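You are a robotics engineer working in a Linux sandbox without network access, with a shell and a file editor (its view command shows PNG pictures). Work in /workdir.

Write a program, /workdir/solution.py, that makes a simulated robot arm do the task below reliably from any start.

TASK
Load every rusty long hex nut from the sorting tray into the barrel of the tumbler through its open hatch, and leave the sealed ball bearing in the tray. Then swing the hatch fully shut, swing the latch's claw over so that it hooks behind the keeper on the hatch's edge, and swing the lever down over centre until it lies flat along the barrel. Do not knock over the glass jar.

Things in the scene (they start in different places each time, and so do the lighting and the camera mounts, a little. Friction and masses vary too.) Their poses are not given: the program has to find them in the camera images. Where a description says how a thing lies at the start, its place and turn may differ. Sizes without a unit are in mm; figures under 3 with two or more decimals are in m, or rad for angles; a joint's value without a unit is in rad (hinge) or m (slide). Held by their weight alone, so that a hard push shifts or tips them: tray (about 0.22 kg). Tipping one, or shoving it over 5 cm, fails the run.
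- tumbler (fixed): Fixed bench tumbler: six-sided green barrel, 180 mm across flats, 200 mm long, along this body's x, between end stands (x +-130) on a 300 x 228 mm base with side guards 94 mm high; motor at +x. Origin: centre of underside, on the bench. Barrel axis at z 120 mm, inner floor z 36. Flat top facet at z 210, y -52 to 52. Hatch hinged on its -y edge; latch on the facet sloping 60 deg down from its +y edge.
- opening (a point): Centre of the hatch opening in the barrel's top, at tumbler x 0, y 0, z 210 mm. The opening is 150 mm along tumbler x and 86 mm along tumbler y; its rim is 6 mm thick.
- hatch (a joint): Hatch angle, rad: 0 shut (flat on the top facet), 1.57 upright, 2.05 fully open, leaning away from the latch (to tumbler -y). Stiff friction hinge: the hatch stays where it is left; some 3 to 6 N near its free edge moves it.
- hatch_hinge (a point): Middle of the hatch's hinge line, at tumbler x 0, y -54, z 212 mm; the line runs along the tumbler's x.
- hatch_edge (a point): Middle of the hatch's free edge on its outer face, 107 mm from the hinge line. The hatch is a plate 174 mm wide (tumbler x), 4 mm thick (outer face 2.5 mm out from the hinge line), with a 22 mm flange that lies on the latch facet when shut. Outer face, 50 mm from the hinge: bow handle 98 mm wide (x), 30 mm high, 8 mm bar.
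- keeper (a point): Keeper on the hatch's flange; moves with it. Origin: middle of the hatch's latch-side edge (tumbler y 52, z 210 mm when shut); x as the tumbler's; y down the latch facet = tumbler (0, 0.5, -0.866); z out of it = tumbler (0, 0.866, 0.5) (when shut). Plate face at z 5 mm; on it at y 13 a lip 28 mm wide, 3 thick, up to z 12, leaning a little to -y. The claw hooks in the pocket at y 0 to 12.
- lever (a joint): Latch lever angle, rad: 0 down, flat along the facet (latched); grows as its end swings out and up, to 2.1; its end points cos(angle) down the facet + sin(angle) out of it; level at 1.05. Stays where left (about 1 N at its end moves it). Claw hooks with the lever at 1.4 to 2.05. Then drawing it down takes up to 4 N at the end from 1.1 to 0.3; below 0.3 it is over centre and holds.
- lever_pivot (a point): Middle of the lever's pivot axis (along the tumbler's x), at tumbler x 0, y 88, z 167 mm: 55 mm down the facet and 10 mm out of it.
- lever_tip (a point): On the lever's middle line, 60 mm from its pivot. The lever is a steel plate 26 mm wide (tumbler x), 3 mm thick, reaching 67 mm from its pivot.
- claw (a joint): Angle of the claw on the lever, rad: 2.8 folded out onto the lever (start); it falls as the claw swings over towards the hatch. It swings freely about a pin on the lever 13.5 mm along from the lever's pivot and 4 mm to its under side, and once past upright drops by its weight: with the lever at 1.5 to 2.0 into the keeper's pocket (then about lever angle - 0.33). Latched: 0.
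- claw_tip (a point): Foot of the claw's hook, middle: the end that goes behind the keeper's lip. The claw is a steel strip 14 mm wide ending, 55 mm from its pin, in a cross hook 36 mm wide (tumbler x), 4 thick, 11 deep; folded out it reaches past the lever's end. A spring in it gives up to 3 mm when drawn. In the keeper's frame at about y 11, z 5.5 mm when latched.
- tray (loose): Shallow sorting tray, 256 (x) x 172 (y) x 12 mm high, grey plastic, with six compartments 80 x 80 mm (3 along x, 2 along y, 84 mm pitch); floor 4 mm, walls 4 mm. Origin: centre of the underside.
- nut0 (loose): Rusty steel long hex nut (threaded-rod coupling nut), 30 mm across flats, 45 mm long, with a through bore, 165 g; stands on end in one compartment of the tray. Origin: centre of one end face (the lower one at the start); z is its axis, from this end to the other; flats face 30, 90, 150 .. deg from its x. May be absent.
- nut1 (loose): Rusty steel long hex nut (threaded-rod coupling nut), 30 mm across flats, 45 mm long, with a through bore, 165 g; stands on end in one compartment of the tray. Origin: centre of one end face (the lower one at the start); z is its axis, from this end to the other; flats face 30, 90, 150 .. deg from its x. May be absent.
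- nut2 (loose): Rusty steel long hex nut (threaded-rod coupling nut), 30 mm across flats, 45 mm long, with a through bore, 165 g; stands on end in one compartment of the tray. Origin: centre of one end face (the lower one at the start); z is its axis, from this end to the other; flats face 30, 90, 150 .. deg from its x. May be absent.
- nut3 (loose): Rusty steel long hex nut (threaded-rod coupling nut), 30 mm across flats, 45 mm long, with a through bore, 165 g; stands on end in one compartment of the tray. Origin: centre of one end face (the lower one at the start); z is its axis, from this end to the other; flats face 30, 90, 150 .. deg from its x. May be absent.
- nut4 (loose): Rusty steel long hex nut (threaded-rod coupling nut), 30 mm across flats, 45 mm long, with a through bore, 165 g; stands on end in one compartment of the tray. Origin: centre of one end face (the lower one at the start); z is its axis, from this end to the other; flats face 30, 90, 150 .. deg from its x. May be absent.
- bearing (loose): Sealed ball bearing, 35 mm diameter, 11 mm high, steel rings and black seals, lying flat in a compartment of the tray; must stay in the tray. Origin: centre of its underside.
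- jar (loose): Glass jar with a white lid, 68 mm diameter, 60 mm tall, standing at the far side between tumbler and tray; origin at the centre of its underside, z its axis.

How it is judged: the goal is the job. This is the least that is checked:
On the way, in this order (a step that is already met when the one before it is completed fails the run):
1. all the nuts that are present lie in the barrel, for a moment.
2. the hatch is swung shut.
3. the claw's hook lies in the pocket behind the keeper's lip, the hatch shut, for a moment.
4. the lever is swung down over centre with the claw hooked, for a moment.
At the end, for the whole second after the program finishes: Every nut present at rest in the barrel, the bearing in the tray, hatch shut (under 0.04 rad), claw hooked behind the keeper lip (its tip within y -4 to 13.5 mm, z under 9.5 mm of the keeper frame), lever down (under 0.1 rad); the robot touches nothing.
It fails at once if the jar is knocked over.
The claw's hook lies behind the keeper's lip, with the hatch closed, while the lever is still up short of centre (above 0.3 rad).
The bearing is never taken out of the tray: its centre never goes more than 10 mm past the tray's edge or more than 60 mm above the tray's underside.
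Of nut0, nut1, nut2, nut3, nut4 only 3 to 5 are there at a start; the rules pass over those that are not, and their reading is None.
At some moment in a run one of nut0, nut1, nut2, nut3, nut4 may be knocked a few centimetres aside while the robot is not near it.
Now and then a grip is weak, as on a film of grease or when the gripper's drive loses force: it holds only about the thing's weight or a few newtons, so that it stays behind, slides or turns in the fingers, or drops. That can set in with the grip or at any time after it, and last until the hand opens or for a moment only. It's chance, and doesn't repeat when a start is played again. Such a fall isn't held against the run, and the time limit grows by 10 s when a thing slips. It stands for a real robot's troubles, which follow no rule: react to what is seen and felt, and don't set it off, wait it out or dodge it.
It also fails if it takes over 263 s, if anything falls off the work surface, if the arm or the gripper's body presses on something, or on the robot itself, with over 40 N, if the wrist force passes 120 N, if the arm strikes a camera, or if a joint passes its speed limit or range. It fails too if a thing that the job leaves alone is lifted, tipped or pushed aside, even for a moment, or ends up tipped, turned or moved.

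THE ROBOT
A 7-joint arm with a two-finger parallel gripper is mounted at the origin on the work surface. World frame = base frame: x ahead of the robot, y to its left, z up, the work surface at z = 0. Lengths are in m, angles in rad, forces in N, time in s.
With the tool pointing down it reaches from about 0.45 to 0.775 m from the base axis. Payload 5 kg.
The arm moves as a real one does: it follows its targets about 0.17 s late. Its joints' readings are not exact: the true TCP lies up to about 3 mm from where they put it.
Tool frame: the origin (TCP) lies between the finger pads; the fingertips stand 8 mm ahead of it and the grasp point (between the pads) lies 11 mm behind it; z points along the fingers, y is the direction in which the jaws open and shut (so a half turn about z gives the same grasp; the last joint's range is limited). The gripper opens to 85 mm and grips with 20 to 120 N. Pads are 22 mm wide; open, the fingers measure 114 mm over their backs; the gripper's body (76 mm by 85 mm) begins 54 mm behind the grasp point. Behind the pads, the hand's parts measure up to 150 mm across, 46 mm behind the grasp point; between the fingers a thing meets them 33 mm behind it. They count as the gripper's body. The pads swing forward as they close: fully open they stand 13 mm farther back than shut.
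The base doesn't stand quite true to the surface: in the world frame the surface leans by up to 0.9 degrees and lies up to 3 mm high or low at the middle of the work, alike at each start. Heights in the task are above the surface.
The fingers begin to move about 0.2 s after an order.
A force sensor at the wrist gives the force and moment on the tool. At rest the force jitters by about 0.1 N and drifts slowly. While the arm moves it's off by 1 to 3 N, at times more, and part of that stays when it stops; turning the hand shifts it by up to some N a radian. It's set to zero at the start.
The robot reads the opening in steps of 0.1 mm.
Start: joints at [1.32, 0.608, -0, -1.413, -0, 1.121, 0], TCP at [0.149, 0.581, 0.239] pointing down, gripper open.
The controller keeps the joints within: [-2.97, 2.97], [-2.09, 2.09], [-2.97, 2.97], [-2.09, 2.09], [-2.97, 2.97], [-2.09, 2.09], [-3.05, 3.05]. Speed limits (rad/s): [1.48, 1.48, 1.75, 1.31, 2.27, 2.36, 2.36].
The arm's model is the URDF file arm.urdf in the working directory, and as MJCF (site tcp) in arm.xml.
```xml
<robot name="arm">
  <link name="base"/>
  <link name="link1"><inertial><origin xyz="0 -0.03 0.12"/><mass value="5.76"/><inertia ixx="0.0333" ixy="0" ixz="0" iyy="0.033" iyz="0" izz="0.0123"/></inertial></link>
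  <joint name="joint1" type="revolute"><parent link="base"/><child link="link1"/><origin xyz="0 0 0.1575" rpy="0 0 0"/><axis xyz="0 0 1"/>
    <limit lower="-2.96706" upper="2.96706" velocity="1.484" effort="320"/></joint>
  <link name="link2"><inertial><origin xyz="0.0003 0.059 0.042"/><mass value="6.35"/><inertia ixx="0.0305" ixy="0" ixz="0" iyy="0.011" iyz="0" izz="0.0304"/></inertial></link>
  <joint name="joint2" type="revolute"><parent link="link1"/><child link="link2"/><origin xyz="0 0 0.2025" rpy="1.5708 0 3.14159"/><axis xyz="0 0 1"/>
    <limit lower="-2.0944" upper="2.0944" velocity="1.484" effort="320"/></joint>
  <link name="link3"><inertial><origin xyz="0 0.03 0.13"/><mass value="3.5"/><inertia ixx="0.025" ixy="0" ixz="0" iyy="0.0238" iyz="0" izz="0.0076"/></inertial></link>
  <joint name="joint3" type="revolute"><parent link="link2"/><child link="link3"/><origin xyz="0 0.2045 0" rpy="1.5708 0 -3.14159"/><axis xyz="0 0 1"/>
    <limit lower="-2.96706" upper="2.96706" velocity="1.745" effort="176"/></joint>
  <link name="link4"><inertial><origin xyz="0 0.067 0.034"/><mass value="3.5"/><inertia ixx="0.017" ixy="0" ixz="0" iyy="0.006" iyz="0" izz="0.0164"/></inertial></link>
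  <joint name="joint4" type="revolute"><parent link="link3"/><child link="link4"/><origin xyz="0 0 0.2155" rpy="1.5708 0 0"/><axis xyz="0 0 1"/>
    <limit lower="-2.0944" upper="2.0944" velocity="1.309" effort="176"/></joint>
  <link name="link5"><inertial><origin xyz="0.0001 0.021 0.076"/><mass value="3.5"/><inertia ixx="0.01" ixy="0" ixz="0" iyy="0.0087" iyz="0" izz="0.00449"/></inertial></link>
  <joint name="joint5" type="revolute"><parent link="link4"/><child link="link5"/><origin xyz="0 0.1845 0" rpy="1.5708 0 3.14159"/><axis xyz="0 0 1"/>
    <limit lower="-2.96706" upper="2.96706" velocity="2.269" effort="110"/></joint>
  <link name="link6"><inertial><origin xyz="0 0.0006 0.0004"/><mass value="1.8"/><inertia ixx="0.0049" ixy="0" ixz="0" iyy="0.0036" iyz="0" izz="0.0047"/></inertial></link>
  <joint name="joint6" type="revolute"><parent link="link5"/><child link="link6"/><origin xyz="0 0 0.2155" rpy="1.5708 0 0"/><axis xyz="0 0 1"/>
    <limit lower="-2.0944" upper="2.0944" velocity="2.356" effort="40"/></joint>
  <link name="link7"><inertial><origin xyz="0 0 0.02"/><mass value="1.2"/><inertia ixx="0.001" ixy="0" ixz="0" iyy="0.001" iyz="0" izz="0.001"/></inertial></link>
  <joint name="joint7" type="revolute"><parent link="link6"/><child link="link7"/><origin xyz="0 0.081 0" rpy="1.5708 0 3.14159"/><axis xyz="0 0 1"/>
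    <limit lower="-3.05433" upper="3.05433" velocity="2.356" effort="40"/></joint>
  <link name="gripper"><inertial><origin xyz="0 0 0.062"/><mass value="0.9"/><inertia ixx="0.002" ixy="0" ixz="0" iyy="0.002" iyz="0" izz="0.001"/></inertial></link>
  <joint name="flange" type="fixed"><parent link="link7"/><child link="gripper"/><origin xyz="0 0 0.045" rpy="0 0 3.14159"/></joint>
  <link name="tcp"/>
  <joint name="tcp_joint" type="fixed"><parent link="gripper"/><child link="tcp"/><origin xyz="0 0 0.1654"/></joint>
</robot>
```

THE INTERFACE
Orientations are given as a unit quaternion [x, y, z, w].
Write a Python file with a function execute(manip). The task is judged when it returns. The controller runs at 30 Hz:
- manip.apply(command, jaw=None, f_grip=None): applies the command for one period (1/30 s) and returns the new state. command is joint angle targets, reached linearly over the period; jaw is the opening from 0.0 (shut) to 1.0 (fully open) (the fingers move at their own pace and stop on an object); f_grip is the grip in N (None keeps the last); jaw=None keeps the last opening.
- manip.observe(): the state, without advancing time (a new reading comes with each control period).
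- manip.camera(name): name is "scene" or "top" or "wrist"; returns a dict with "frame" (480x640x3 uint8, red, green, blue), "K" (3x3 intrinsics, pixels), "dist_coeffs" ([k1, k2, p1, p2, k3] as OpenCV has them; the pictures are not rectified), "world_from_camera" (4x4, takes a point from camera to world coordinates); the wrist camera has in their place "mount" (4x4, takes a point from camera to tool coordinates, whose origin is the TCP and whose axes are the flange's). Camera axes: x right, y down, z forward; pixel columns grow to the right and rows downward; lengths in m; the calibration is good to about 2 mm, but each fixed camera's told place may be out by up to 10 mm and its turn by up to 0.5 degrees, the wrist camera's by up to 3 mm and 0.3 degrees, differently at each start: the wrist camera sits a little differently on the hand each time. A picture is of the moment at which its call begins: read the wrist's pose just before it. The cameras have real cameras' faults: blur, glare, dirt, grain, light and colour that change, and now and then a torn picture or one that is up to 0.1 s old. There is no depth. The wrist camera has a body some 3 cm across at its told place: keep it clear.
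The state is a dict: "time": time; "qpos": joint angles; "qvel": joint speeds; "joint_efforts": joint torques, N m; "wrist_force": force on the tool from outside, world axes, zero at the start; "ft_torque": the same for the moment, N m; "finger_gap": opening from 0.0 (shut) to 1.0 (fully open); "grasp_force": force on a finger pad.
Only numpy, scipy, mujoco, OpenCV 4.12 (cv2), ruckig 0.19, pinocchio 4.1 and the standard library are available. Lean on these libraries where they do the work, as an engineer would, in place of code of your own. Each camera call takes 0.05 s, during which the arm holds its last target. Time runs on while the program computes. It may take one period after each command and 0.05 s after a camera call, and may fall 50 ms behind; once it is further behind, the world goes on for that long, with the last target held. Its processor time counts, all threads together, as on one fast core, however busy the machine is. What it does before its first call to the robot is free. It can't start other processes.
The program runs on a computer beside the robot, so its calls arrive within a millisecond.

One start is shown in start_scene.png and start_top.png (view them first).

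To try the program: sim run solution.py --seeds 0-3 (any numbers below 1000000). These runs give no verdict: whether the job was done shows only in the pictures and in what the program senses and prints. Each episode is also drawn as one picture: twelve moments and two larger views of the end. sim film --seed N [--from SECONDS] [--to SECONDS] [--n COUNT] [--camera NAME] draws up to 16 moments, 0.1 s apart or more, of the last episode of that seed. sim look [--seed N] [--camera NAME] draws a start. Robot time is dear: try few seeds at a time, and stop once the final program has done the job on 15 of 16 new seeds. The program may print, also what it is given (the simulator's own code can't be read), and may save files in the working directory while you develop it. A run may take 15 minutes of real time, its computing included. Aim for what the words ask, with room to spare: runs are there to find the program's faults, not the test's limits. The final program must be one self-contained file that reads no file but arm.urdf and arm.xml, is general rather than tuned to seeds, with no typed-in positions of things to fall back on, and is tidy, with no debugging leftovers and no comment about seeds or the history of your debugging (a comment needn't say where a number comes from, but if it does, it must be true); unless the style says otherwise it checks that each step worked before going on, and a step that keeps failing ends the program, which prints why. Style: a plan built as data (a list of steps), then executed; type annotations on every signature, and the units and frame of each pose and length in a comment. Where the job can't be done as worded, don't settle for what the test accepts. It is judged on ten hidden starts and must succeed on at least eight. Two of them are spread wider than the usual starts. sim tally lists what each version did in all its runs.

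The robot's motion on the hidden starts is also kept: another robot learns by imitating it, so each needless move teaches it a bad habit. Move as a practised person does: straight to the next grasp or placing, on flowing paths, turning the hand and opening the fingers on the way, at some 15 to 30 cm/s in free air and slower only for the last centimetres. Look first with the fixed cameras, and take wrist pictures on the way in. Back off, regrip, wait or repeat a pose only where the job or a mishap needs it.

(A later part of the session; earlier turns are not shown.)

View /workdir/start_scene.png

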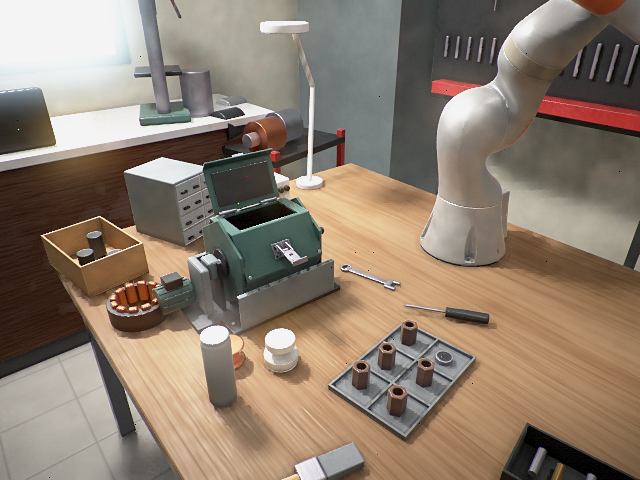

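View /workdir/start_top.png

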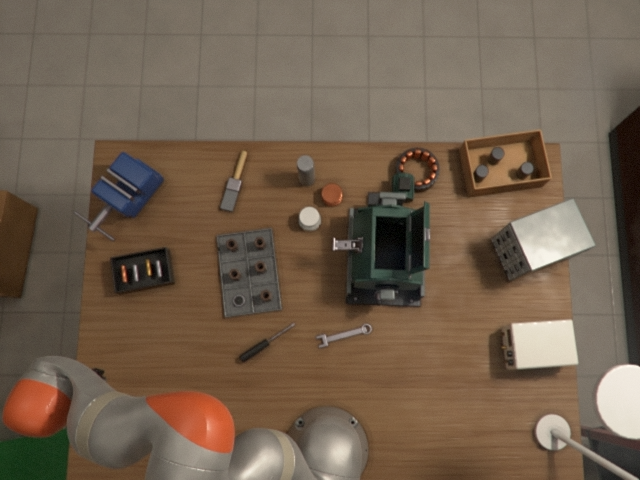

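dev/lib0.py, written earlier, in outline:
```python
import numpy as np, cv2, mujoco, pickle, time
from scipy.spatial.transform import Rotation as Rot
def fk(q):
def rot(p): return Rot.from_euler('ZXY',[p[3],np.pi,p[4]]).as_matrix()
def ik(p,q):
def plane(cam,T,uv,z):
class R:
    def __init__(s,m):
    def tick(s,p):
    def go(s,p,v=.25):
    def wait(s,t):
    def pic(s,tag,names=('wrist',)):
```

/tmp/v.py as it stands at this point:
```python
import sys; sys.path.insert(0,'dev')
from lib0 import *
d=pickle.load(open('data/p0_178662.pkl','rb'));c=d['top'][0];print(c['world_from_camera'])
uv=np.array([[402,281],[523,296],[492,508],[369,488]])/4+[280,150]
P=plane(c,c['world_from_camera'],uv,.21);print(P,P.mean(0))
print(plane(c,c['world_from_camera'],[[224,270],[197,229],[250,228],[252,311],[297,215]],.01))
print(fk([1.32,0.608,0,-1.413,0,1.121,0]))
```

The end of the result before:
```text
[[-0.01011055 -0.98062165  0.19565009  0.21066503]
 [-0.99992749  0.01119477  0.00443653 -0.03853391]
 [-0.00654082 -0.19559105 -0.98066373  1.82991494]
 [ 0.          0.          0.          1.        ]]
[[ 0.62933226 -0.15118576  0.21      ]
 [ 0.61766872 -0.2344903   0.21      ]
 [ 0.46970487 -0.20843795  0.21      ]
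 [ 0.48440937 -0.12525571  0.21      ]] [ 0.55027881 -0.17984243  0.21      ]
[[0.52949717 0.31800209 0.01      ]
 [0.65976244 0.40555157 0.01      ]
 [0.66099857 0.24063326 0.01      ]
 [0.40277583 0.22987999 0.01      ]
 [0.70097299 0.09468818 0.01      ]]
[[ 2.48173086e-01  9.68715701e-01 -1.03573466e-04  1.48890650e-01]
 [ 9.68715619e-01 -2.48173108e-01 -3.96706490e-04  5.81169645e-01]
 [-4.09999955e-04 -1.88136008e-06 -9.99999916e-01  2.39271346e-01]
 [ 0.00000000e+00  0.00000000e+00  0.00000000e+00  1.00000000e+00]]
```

```bash
cd /workdir; cat > dev/p1.py <<'E'
import sys; sys.path.insert(0,'/workdir/dev')
from lib0 import *
def execute(m):
    r=R(m); r.pic('start',('top','scene','wrist'))
    ty=-.176; c,s=np.cos(ty),np.sin(ty)
    def W(x,y,z,tilt=0,dy=0): return [.55+c*x-s*y,-.18+s*x+c*y,z,np.pi/2+ty+dy,tilt]
    def v(tag,p,jaw=None,names=('wrist',)):
        if jaw is not None: r.jaw=jaw
        r.go(p,.4); r.wait(.5); r.pic(tag,names)
    v('tray_hi',[.53,.36,.22,np.pi/2,0],.62)
    v('tray_lo',[.53,.30,.12,np.pi/2,0])
    v('mid',W(0,.25,.27))
    v('open',W(0,0.02,.28),names=('wrist','scene','top'))
    v('latch',W(0,.14,.24),1.)
    v('latch_t',W(0,.19,.22,-.6),1.)
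    v('latch_side',W(-.0,.15,.225,0,np.pi/2-.2),1.)
    v('latch_side2',W(-.06,.15,.20,-.5,np.pi/2),1.)
    v('shut',W(0,.18,.25),0.)
    r.save('p1')
E
sim run dev/p1.py --seeds 0; cat > dev/sheet.py <<'E'
import pickle,sys,cv2,numpy as np
def sheet(ims,out,cols=3):
    while len(ims)%cols: ims.append(np.zeros_like(ims[0]))
    cv2.imwrite(out,np.vstack([np.hstack(ims[i:i+cols]) for i in range(0,len(ims),cols)]))
if __name__=='__main__':
    P,_=pickle.load(open(sys.argv[1],'rb')); ims=[]
    for i,c in enumerate(P):
        if c['name']=='wrist' or len(sys.argv)>2:
            im=c['frame'][...,::-1].copy(); cv2.putText(im,f"{i} {c['tag']}",(5,20),0,.6,(0,0,255),2); ims.append(im)
    sheet(ims,'/tmp/a.png')
E
python dev/sheet.py data/p1.pkl
```

View /tmp/a.png

```text
seed 0: ran (19.73 s)
  peaks (forces smoothed over 0.04 s; joint_speed as a share of its limit): {'wrist_N': 3.8, 'joint_speed': 0.91}
seed 0 drawn, picture: /workdir/pics/film_3_0.png
1 run
```

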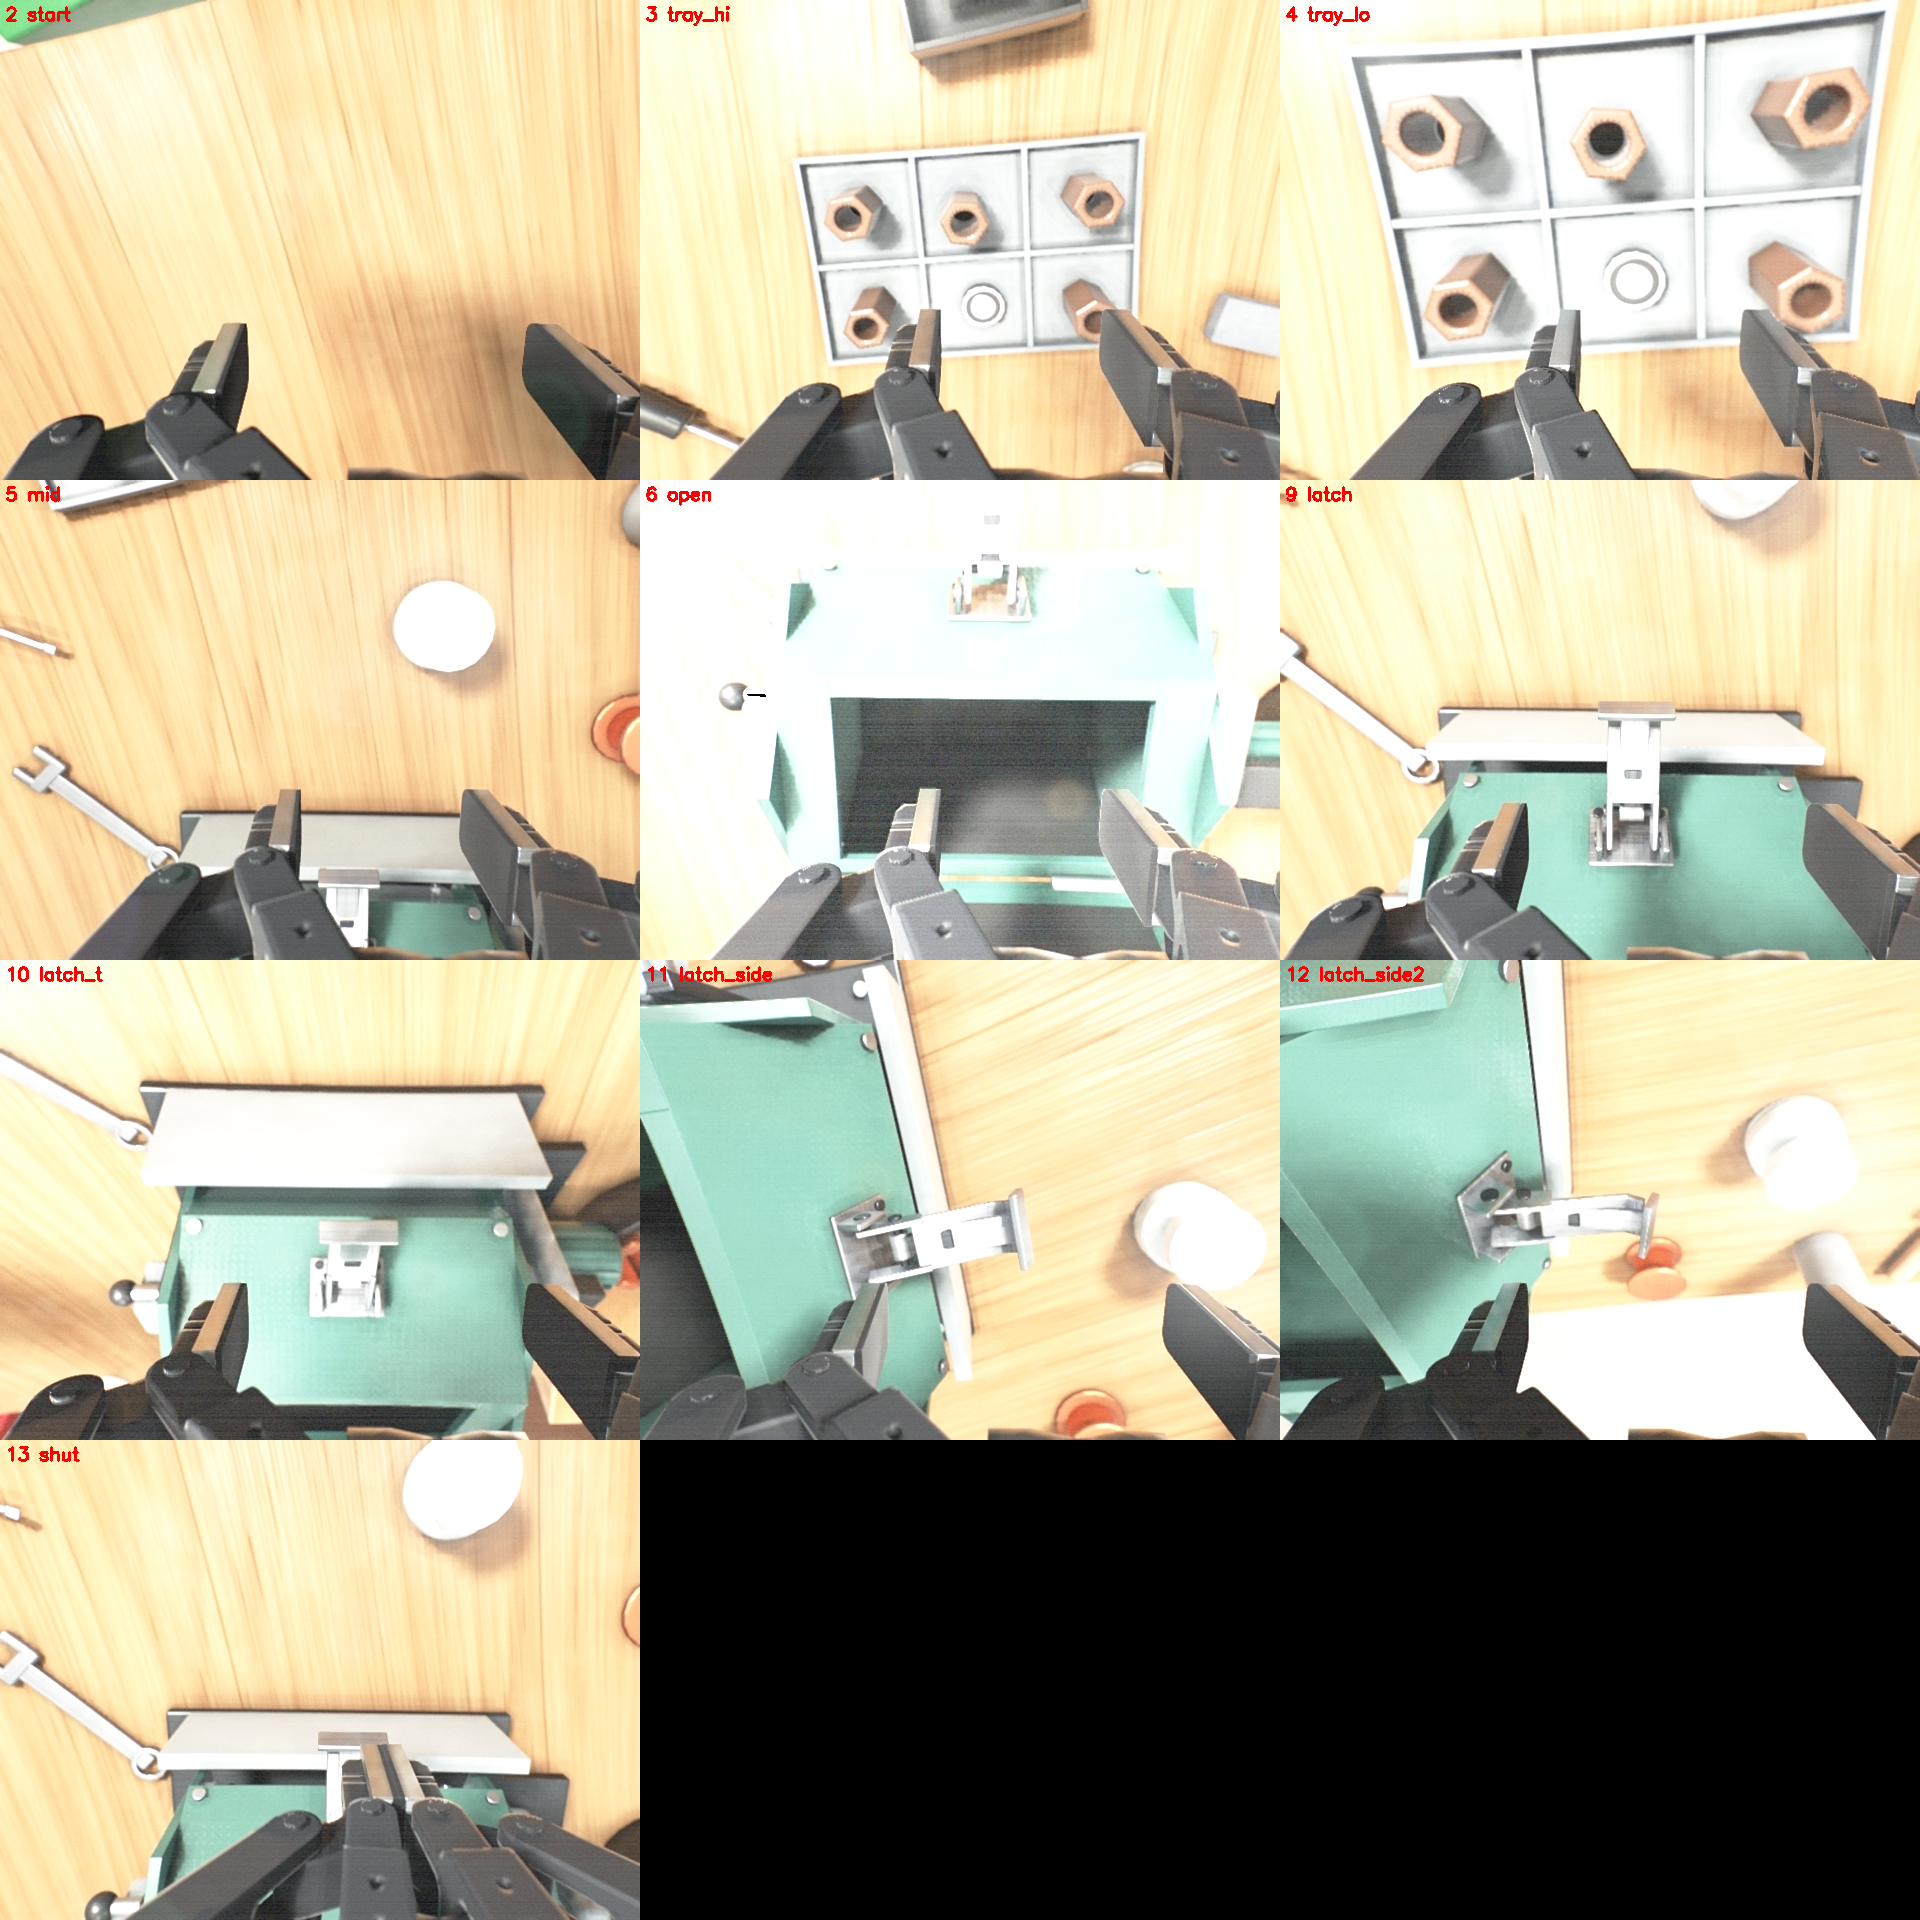

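```bash
cd /workdir; cat > /tmp/v.py <<'E'
import sys; sys.path.insert(0,'dev')
from lib0 import *
from sheet import sheet
P,L=pickle.load(open('data/p1.pkl','rb'))
def cr(i,x,y): 
    im=P[i]['frame'][max(y-120,0):max(y-120,0)+240,x-120:x+120,::-1]
    im=(255*(im/255.)**2).astype(np.uint8)
    return cv2.resize(im,None,fx=3.5,fy=3.5,interpolation=cv2.INTER_CUBIC)
sheet([cr(9,355,300),cr(10,355,300),cr(11,300,270),cr(12,280,250)],'/tmp/a.png',2)
print([ (p['tag'],round(p['st']['finger_gap'],3), p['st']['wrist_force'].round(1)) for p in P])
e=np.array([fk(s['qpos'])[:3,3]-p[:3] for p,q,s in L]); print(e[-16:].round(4)*1000)
E
python /tmp/v.py
```

View /tmp/a.png

View /workdir/pics/film_3_0.png

```text
[('start', 1.0, array([0., 0., 0.])), ('start', 1.0, array([ 0., -0.,  0.])), ('start', 1.0, array([-0. , -0.1,  0. ])), ('tray_hi', 0.621, array([-1.1,  0.3, -0.3])), ('tray_lo', 0.621, array([-1.1,  0.2, -0.2])), ('mid', 0.621, array([-0.2,  0.2, -0. ])), ('open', 0.621, array([-0.4,  0.3, -0.1])), ('open', 0.621, array([-0.3,  0.4, -0. ])), ('open', 0.621, array([-0.4,  0.2, -0.1])), ('latch', 1.0, array([-0.4,  0. ,  0. ])), ('latch_t', 1.0, array([-0.6, -0.9, -1.9])), ('latch_side', 1.0, array([-4.2, -2.5, -0. ])), ('latch_side2', 1.0, array([-3.9, -3.3, -2.3])), ('shut', 0.0, array([-0.2,  0.4,  0. ]))]
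[[-0.2 -0.1 -0.2]
 [-0.1 -0.  -0.1]
 [-0.1 -0.  -0.1]
 [-0.1 -0.  -0.1]
 [-0.  -0.  -0. ]
 [-0.  -0.  -0. ]
 [-0.  -0.  -0. ]
 [-0.  -0.  -0. ]
 [-0.  -0.  -0. ]
 [-0.  -0.  -0. ]
 [-0.  -0.  -0. ]
 [-0.  -0.  -0. ]
 [-0.   0.  -0. ]
 [-0.  -0.  -0. ]
 [ 0.  -0.   0. ]
 [-0.   0.  -0. ]]
```

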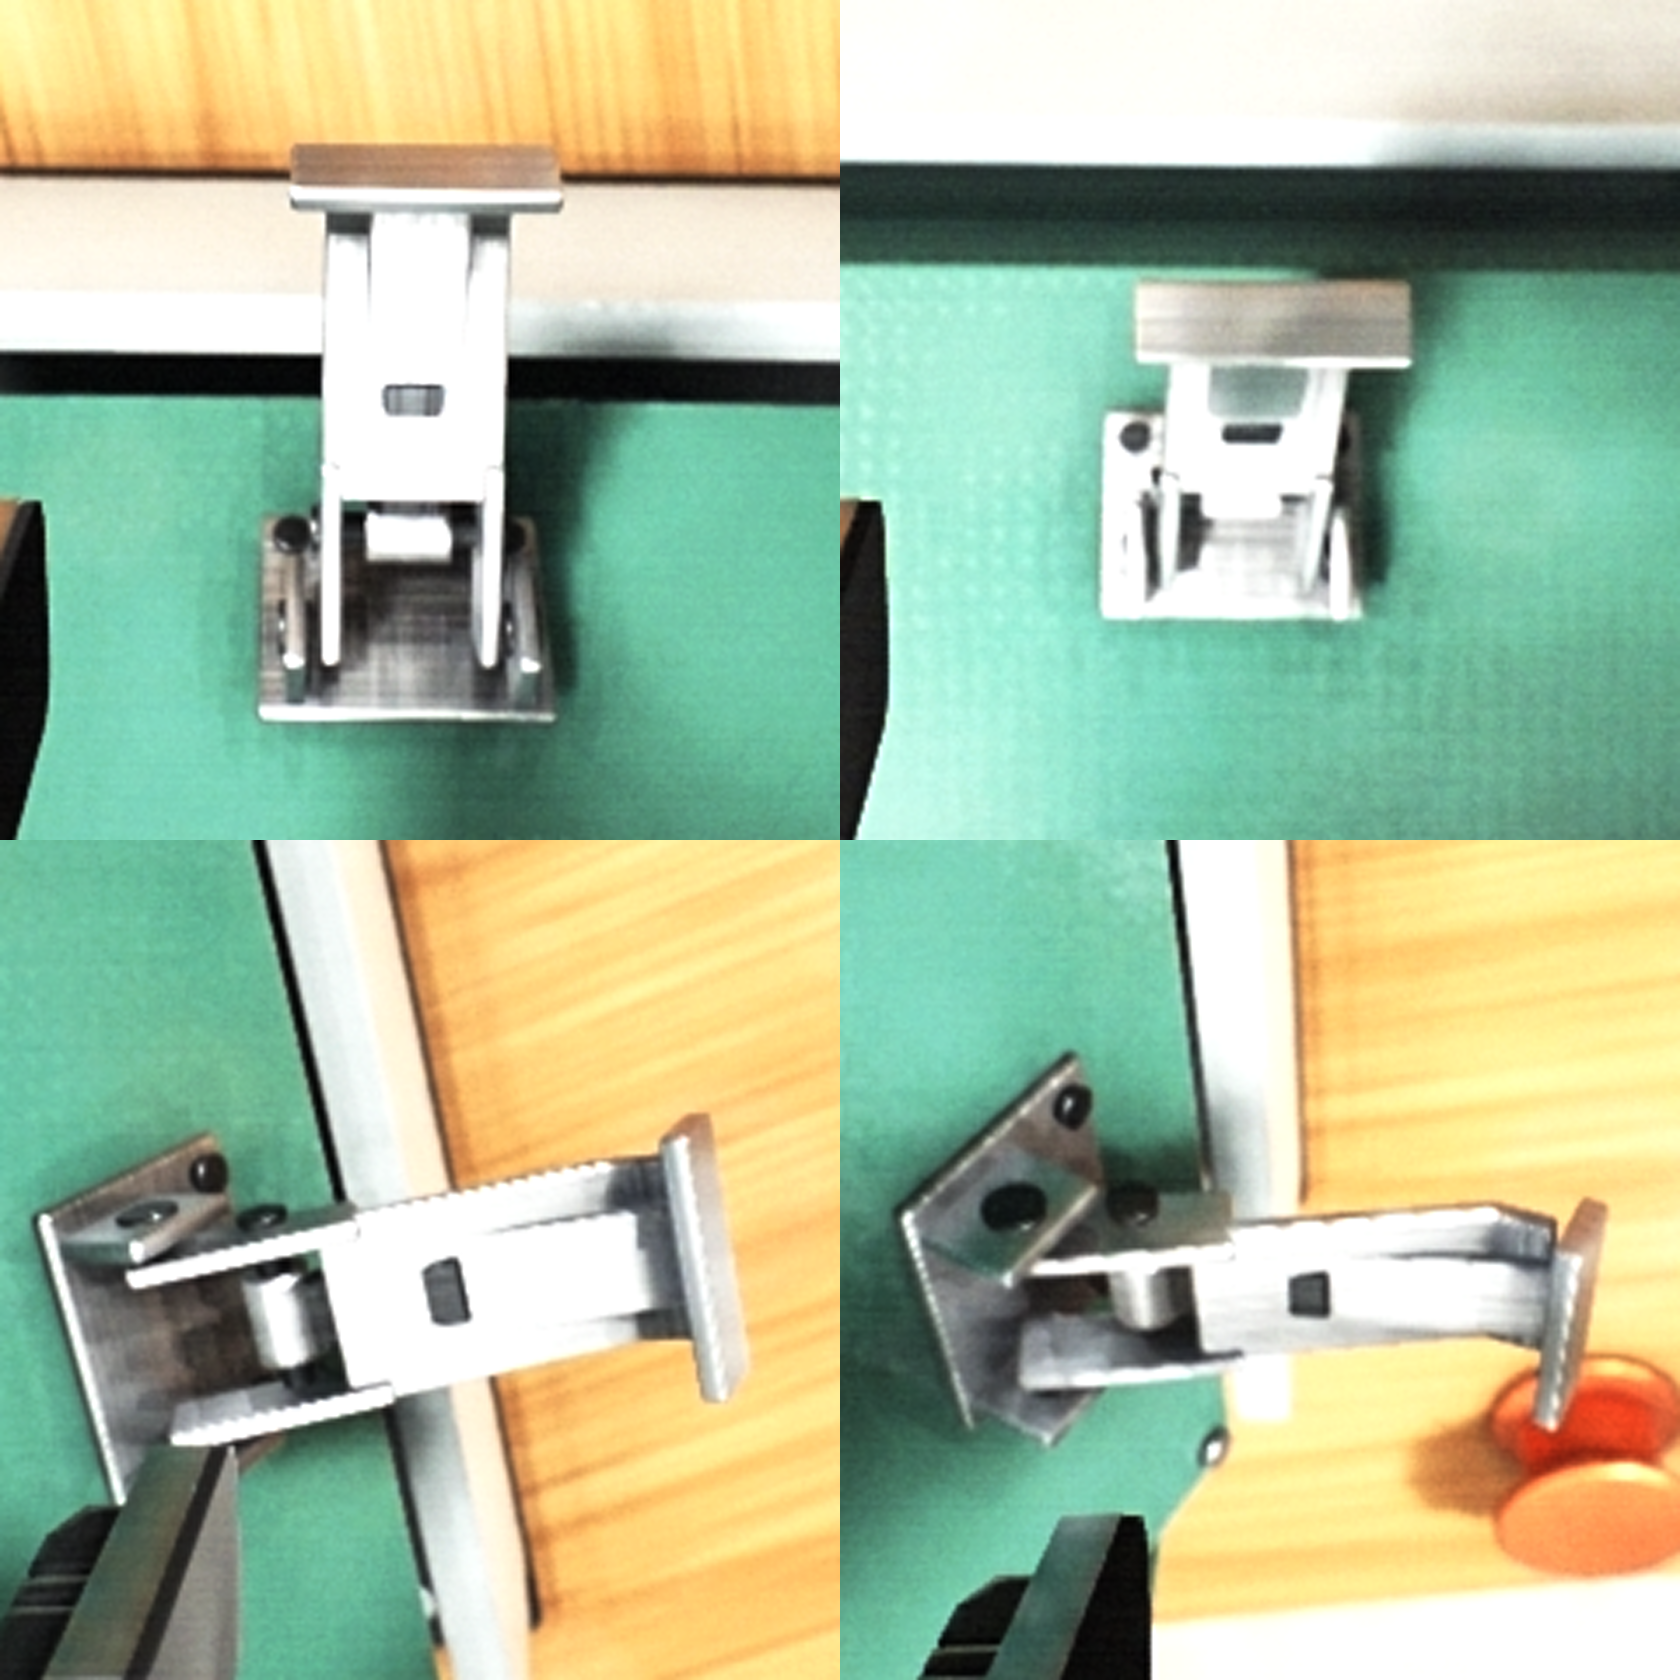

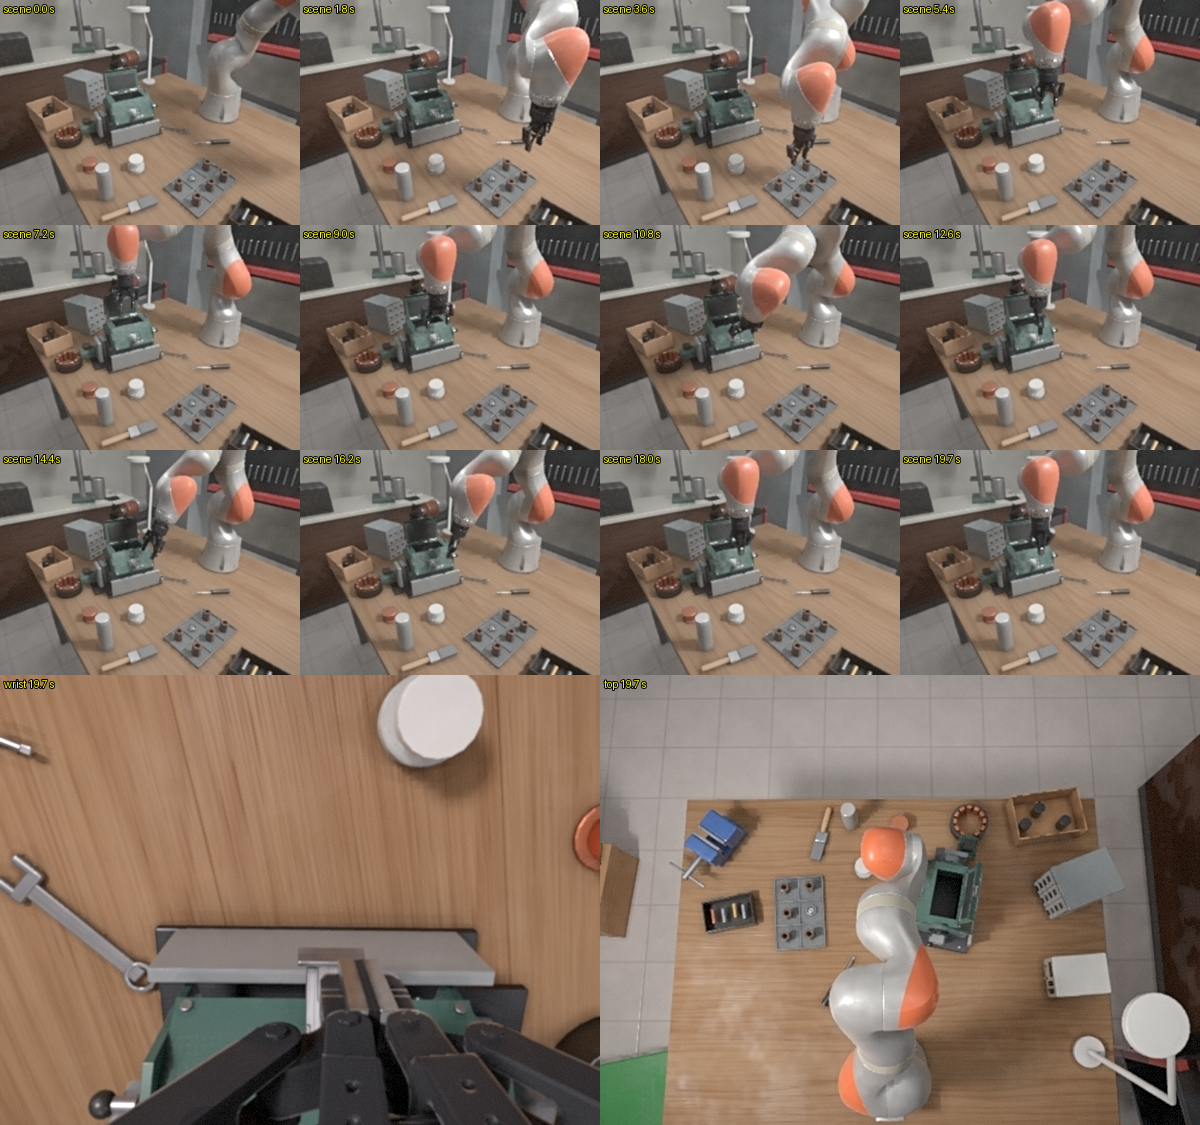

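```bash
cd /workdir; cat > dev/p2.py <<'E'
import sys; sys.path.insert(0,'/workdir/dev')
from lib0 import *
import os,glob
def execute(m):
    r=R(m); r.pic('start',('top','scene','wrist','top','scene','wrist'))
    print([round(p['st']['time'],3) for p in r.pics])
    r.save('s_%d'%(time.time()*1000%1e9))
E
sim run dev/p2.py --seeds 2-15 | tail -8
cat > /tmp/v.py <<'E'
import sys; sys.path.insert(0,'dev')
from lib0 import *
np.set_printoptions(precision=1,suppress=True)
P,L=pickle.load(open('data/p1.pkl','rb'))
O={9:(235,180,0,0),10:(235,180,840,0),11:(180,150,0,840),12:(160,130,840,840)}
def tri(obs):
    A=np.zeros((3,3));b=np.zeros(3);rays=[]
    for i,uv in obs.items():
        o=O[i];uv=(np.array(uv)-o[2:]+.5)/3.5-.5+o[:2];c=P[i]
        n=cv2.undistortPoints(uv.reshape(1,1,2),c['K'],c['dist_coeffs']).ravel();r=c['T'][:3,:3]@np.r_[n,1];r/=np.linalg.norm(r)
        Q=np.eye(3)-np.outer(r,r);A+=Q;b+=Q@c['T'][:3,3];rays.append((Q,c['T'][:3,3]))
    x=np.linalg.solve(A,b);ty=-.176
    return Rot.from_euler('z',-ty).apply(x-[.55,-.18,0])*1000,np.array([np.linalg.norm(Q@(x-o))*1000 for Q,o in rays])
for k,v in dict(brL={9:(259,720),10:(1102,618),11:(40,1215),12:(900,1215)},brR={9:(556,720),10:(1362,618),12:(968,1425)},brLo={9:(262,517),10:(1104,412),11:(212,1135),12:(1073,1052)},
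 hkTL={9:(291,200),10:(1138,362),11:(675,1135),12:(1572,1245)},hkTR={9:(563,203),10:(1410,366),11:(722,1400),12:(1555,1428)},hkBL={9:(293,145),10:(1136,282),11:(708,1115),12:(1603,1203)},hkBR={9:(558,146),10:(1410,283),11:(748,1375)},
 piv={11:(150,1215),12:(1015,1207)},pin={11:(262,1217),12:(1133,1203)},hole={9:(413,400),10:(1252,433),11:(446,1292),12:(1310,1295)},levend={11:(660,1157),12:(1555,1220)},levbend={11:(610,1162),12:(1500,1205)}).items(): print(k,*tri(v))
E
python /tmp/v.py
```

```text
  peaks (forces smoothed over 0.04 s; joint_speed as a share of its limit): {'wrist_N': 0.02, 'joint_speed': 0.0}
  printed:
    [0.0, 0.05, 0.1, 0.15, 0.2, 0.25]
seed 15: ran (1.6 s)
  peaks (forces smoothed over 0.04 s; joint_speed as a share of its limit): {'wrist_N': 0.02, 'joint_speed': 0.0}
  printed:
    [0.0, 0.05, 0.1, 0.15, 0.2, 0.25]
14 run
brL [-25.3  78.3 172.9] [0.8 0.8 0.7 1.2]
brR [ 17.8  77.2 172. ] [0.2 1.1 1.1]
brLo [-25.   94.7 143.7] [0.1 0.5 1.  0.9]
hkTL [-20.3 156.4 174.5] [0.6 1.6 0.7 1.8]
hkTR [ 14.8 156.6 175.7] [0.9 1.  0.4 1.4]
hkBL [-20.  161.4 166.3] [0.3 0.7 0.7 0.9]
hkBR [ 15.7 161.4 167.1] [0.2 0.1 0.2]
piv [-20.4  89.8 165.6] [0.2 0.2]
pin [-16.  102.8 160.8] [0. 0.]
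hole [ -2.9 124.5 166.3] [0.4 0.7 0.4 0.8]
levend [-14.3 155.8 162.7] [0.3 0.3]
levbend [-14.  149.2 159.7] [0.1 0.1]
```

```bash
cd /workdir; cat > /tmp/v.py <<'E'
import sys,glob; sys.path.insert(0,'dev')
from lib0 import *
from sheet import sheet
ims=[]
def rect(c,z,x0=.3,x1=.85,y0=-.4,y1=.55,s=.002):
    X,Y=np.meshgrid(np.arange(x1,x0,-s),np.arange(y1,y0,-s),indexing='ij');T=np.linalg.inv(c['T'])
    p=np.stack([X,Y,X*0+z],-1)@T[:3,:3].T+T[:3,3];n=p[...,:2]/p[...,2:];n*=1+c['dist_coeffs'][0]*(n**2).sum(-1,keepdims=True)
    uv=(n*[c['K'][0,0],c['K'][1,1]]+c['K'][:2,2]).astype(np.float32);return cv2.remap(c['frame'],uv,None,1)
for f in sorted(glob.glob('data/s_*'))[:7]:
    P,_=pickle.load(open(f,'rb'))
    for c in P[:2]:
        im=rect(c,.03);ims.append(im[...,::-1]);L=np.log(cv2.GaussianBlur(im.astype(np.float32),(0,0),1.5)+8)
        a=L[...,0]+L[...,2]-2*L[...,1];b=L[...,0]-L[...,2]
        print(np.median(a).round(2),np.median(b).round(2),end=' | ')
        ims.append(np.clip(np.stack([128+(b-np.median(b))*0]*3,-1)+((a-np.median(a))*400)[...,None],0,255).astype(np.uint8))
    print()
sheet(ims,'/tmp/a.png',4)
E
python /tmp/v.py
```

View /tmp/a.png

```text
-0.04 0.52 | -0.01 0.5 | 
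-0.09 0.66 | 0.0 0.2 | 
0.04 0.4 | 0.0 0.15 | 
-0.1 0.67 | -0.02 0.41 | 
0.03 0.69 | 0.0 0.19 | 
-0.06 0.55 | -0.01 0.28 | 
-0.03 0.65 | 0.02 0.12 |
```

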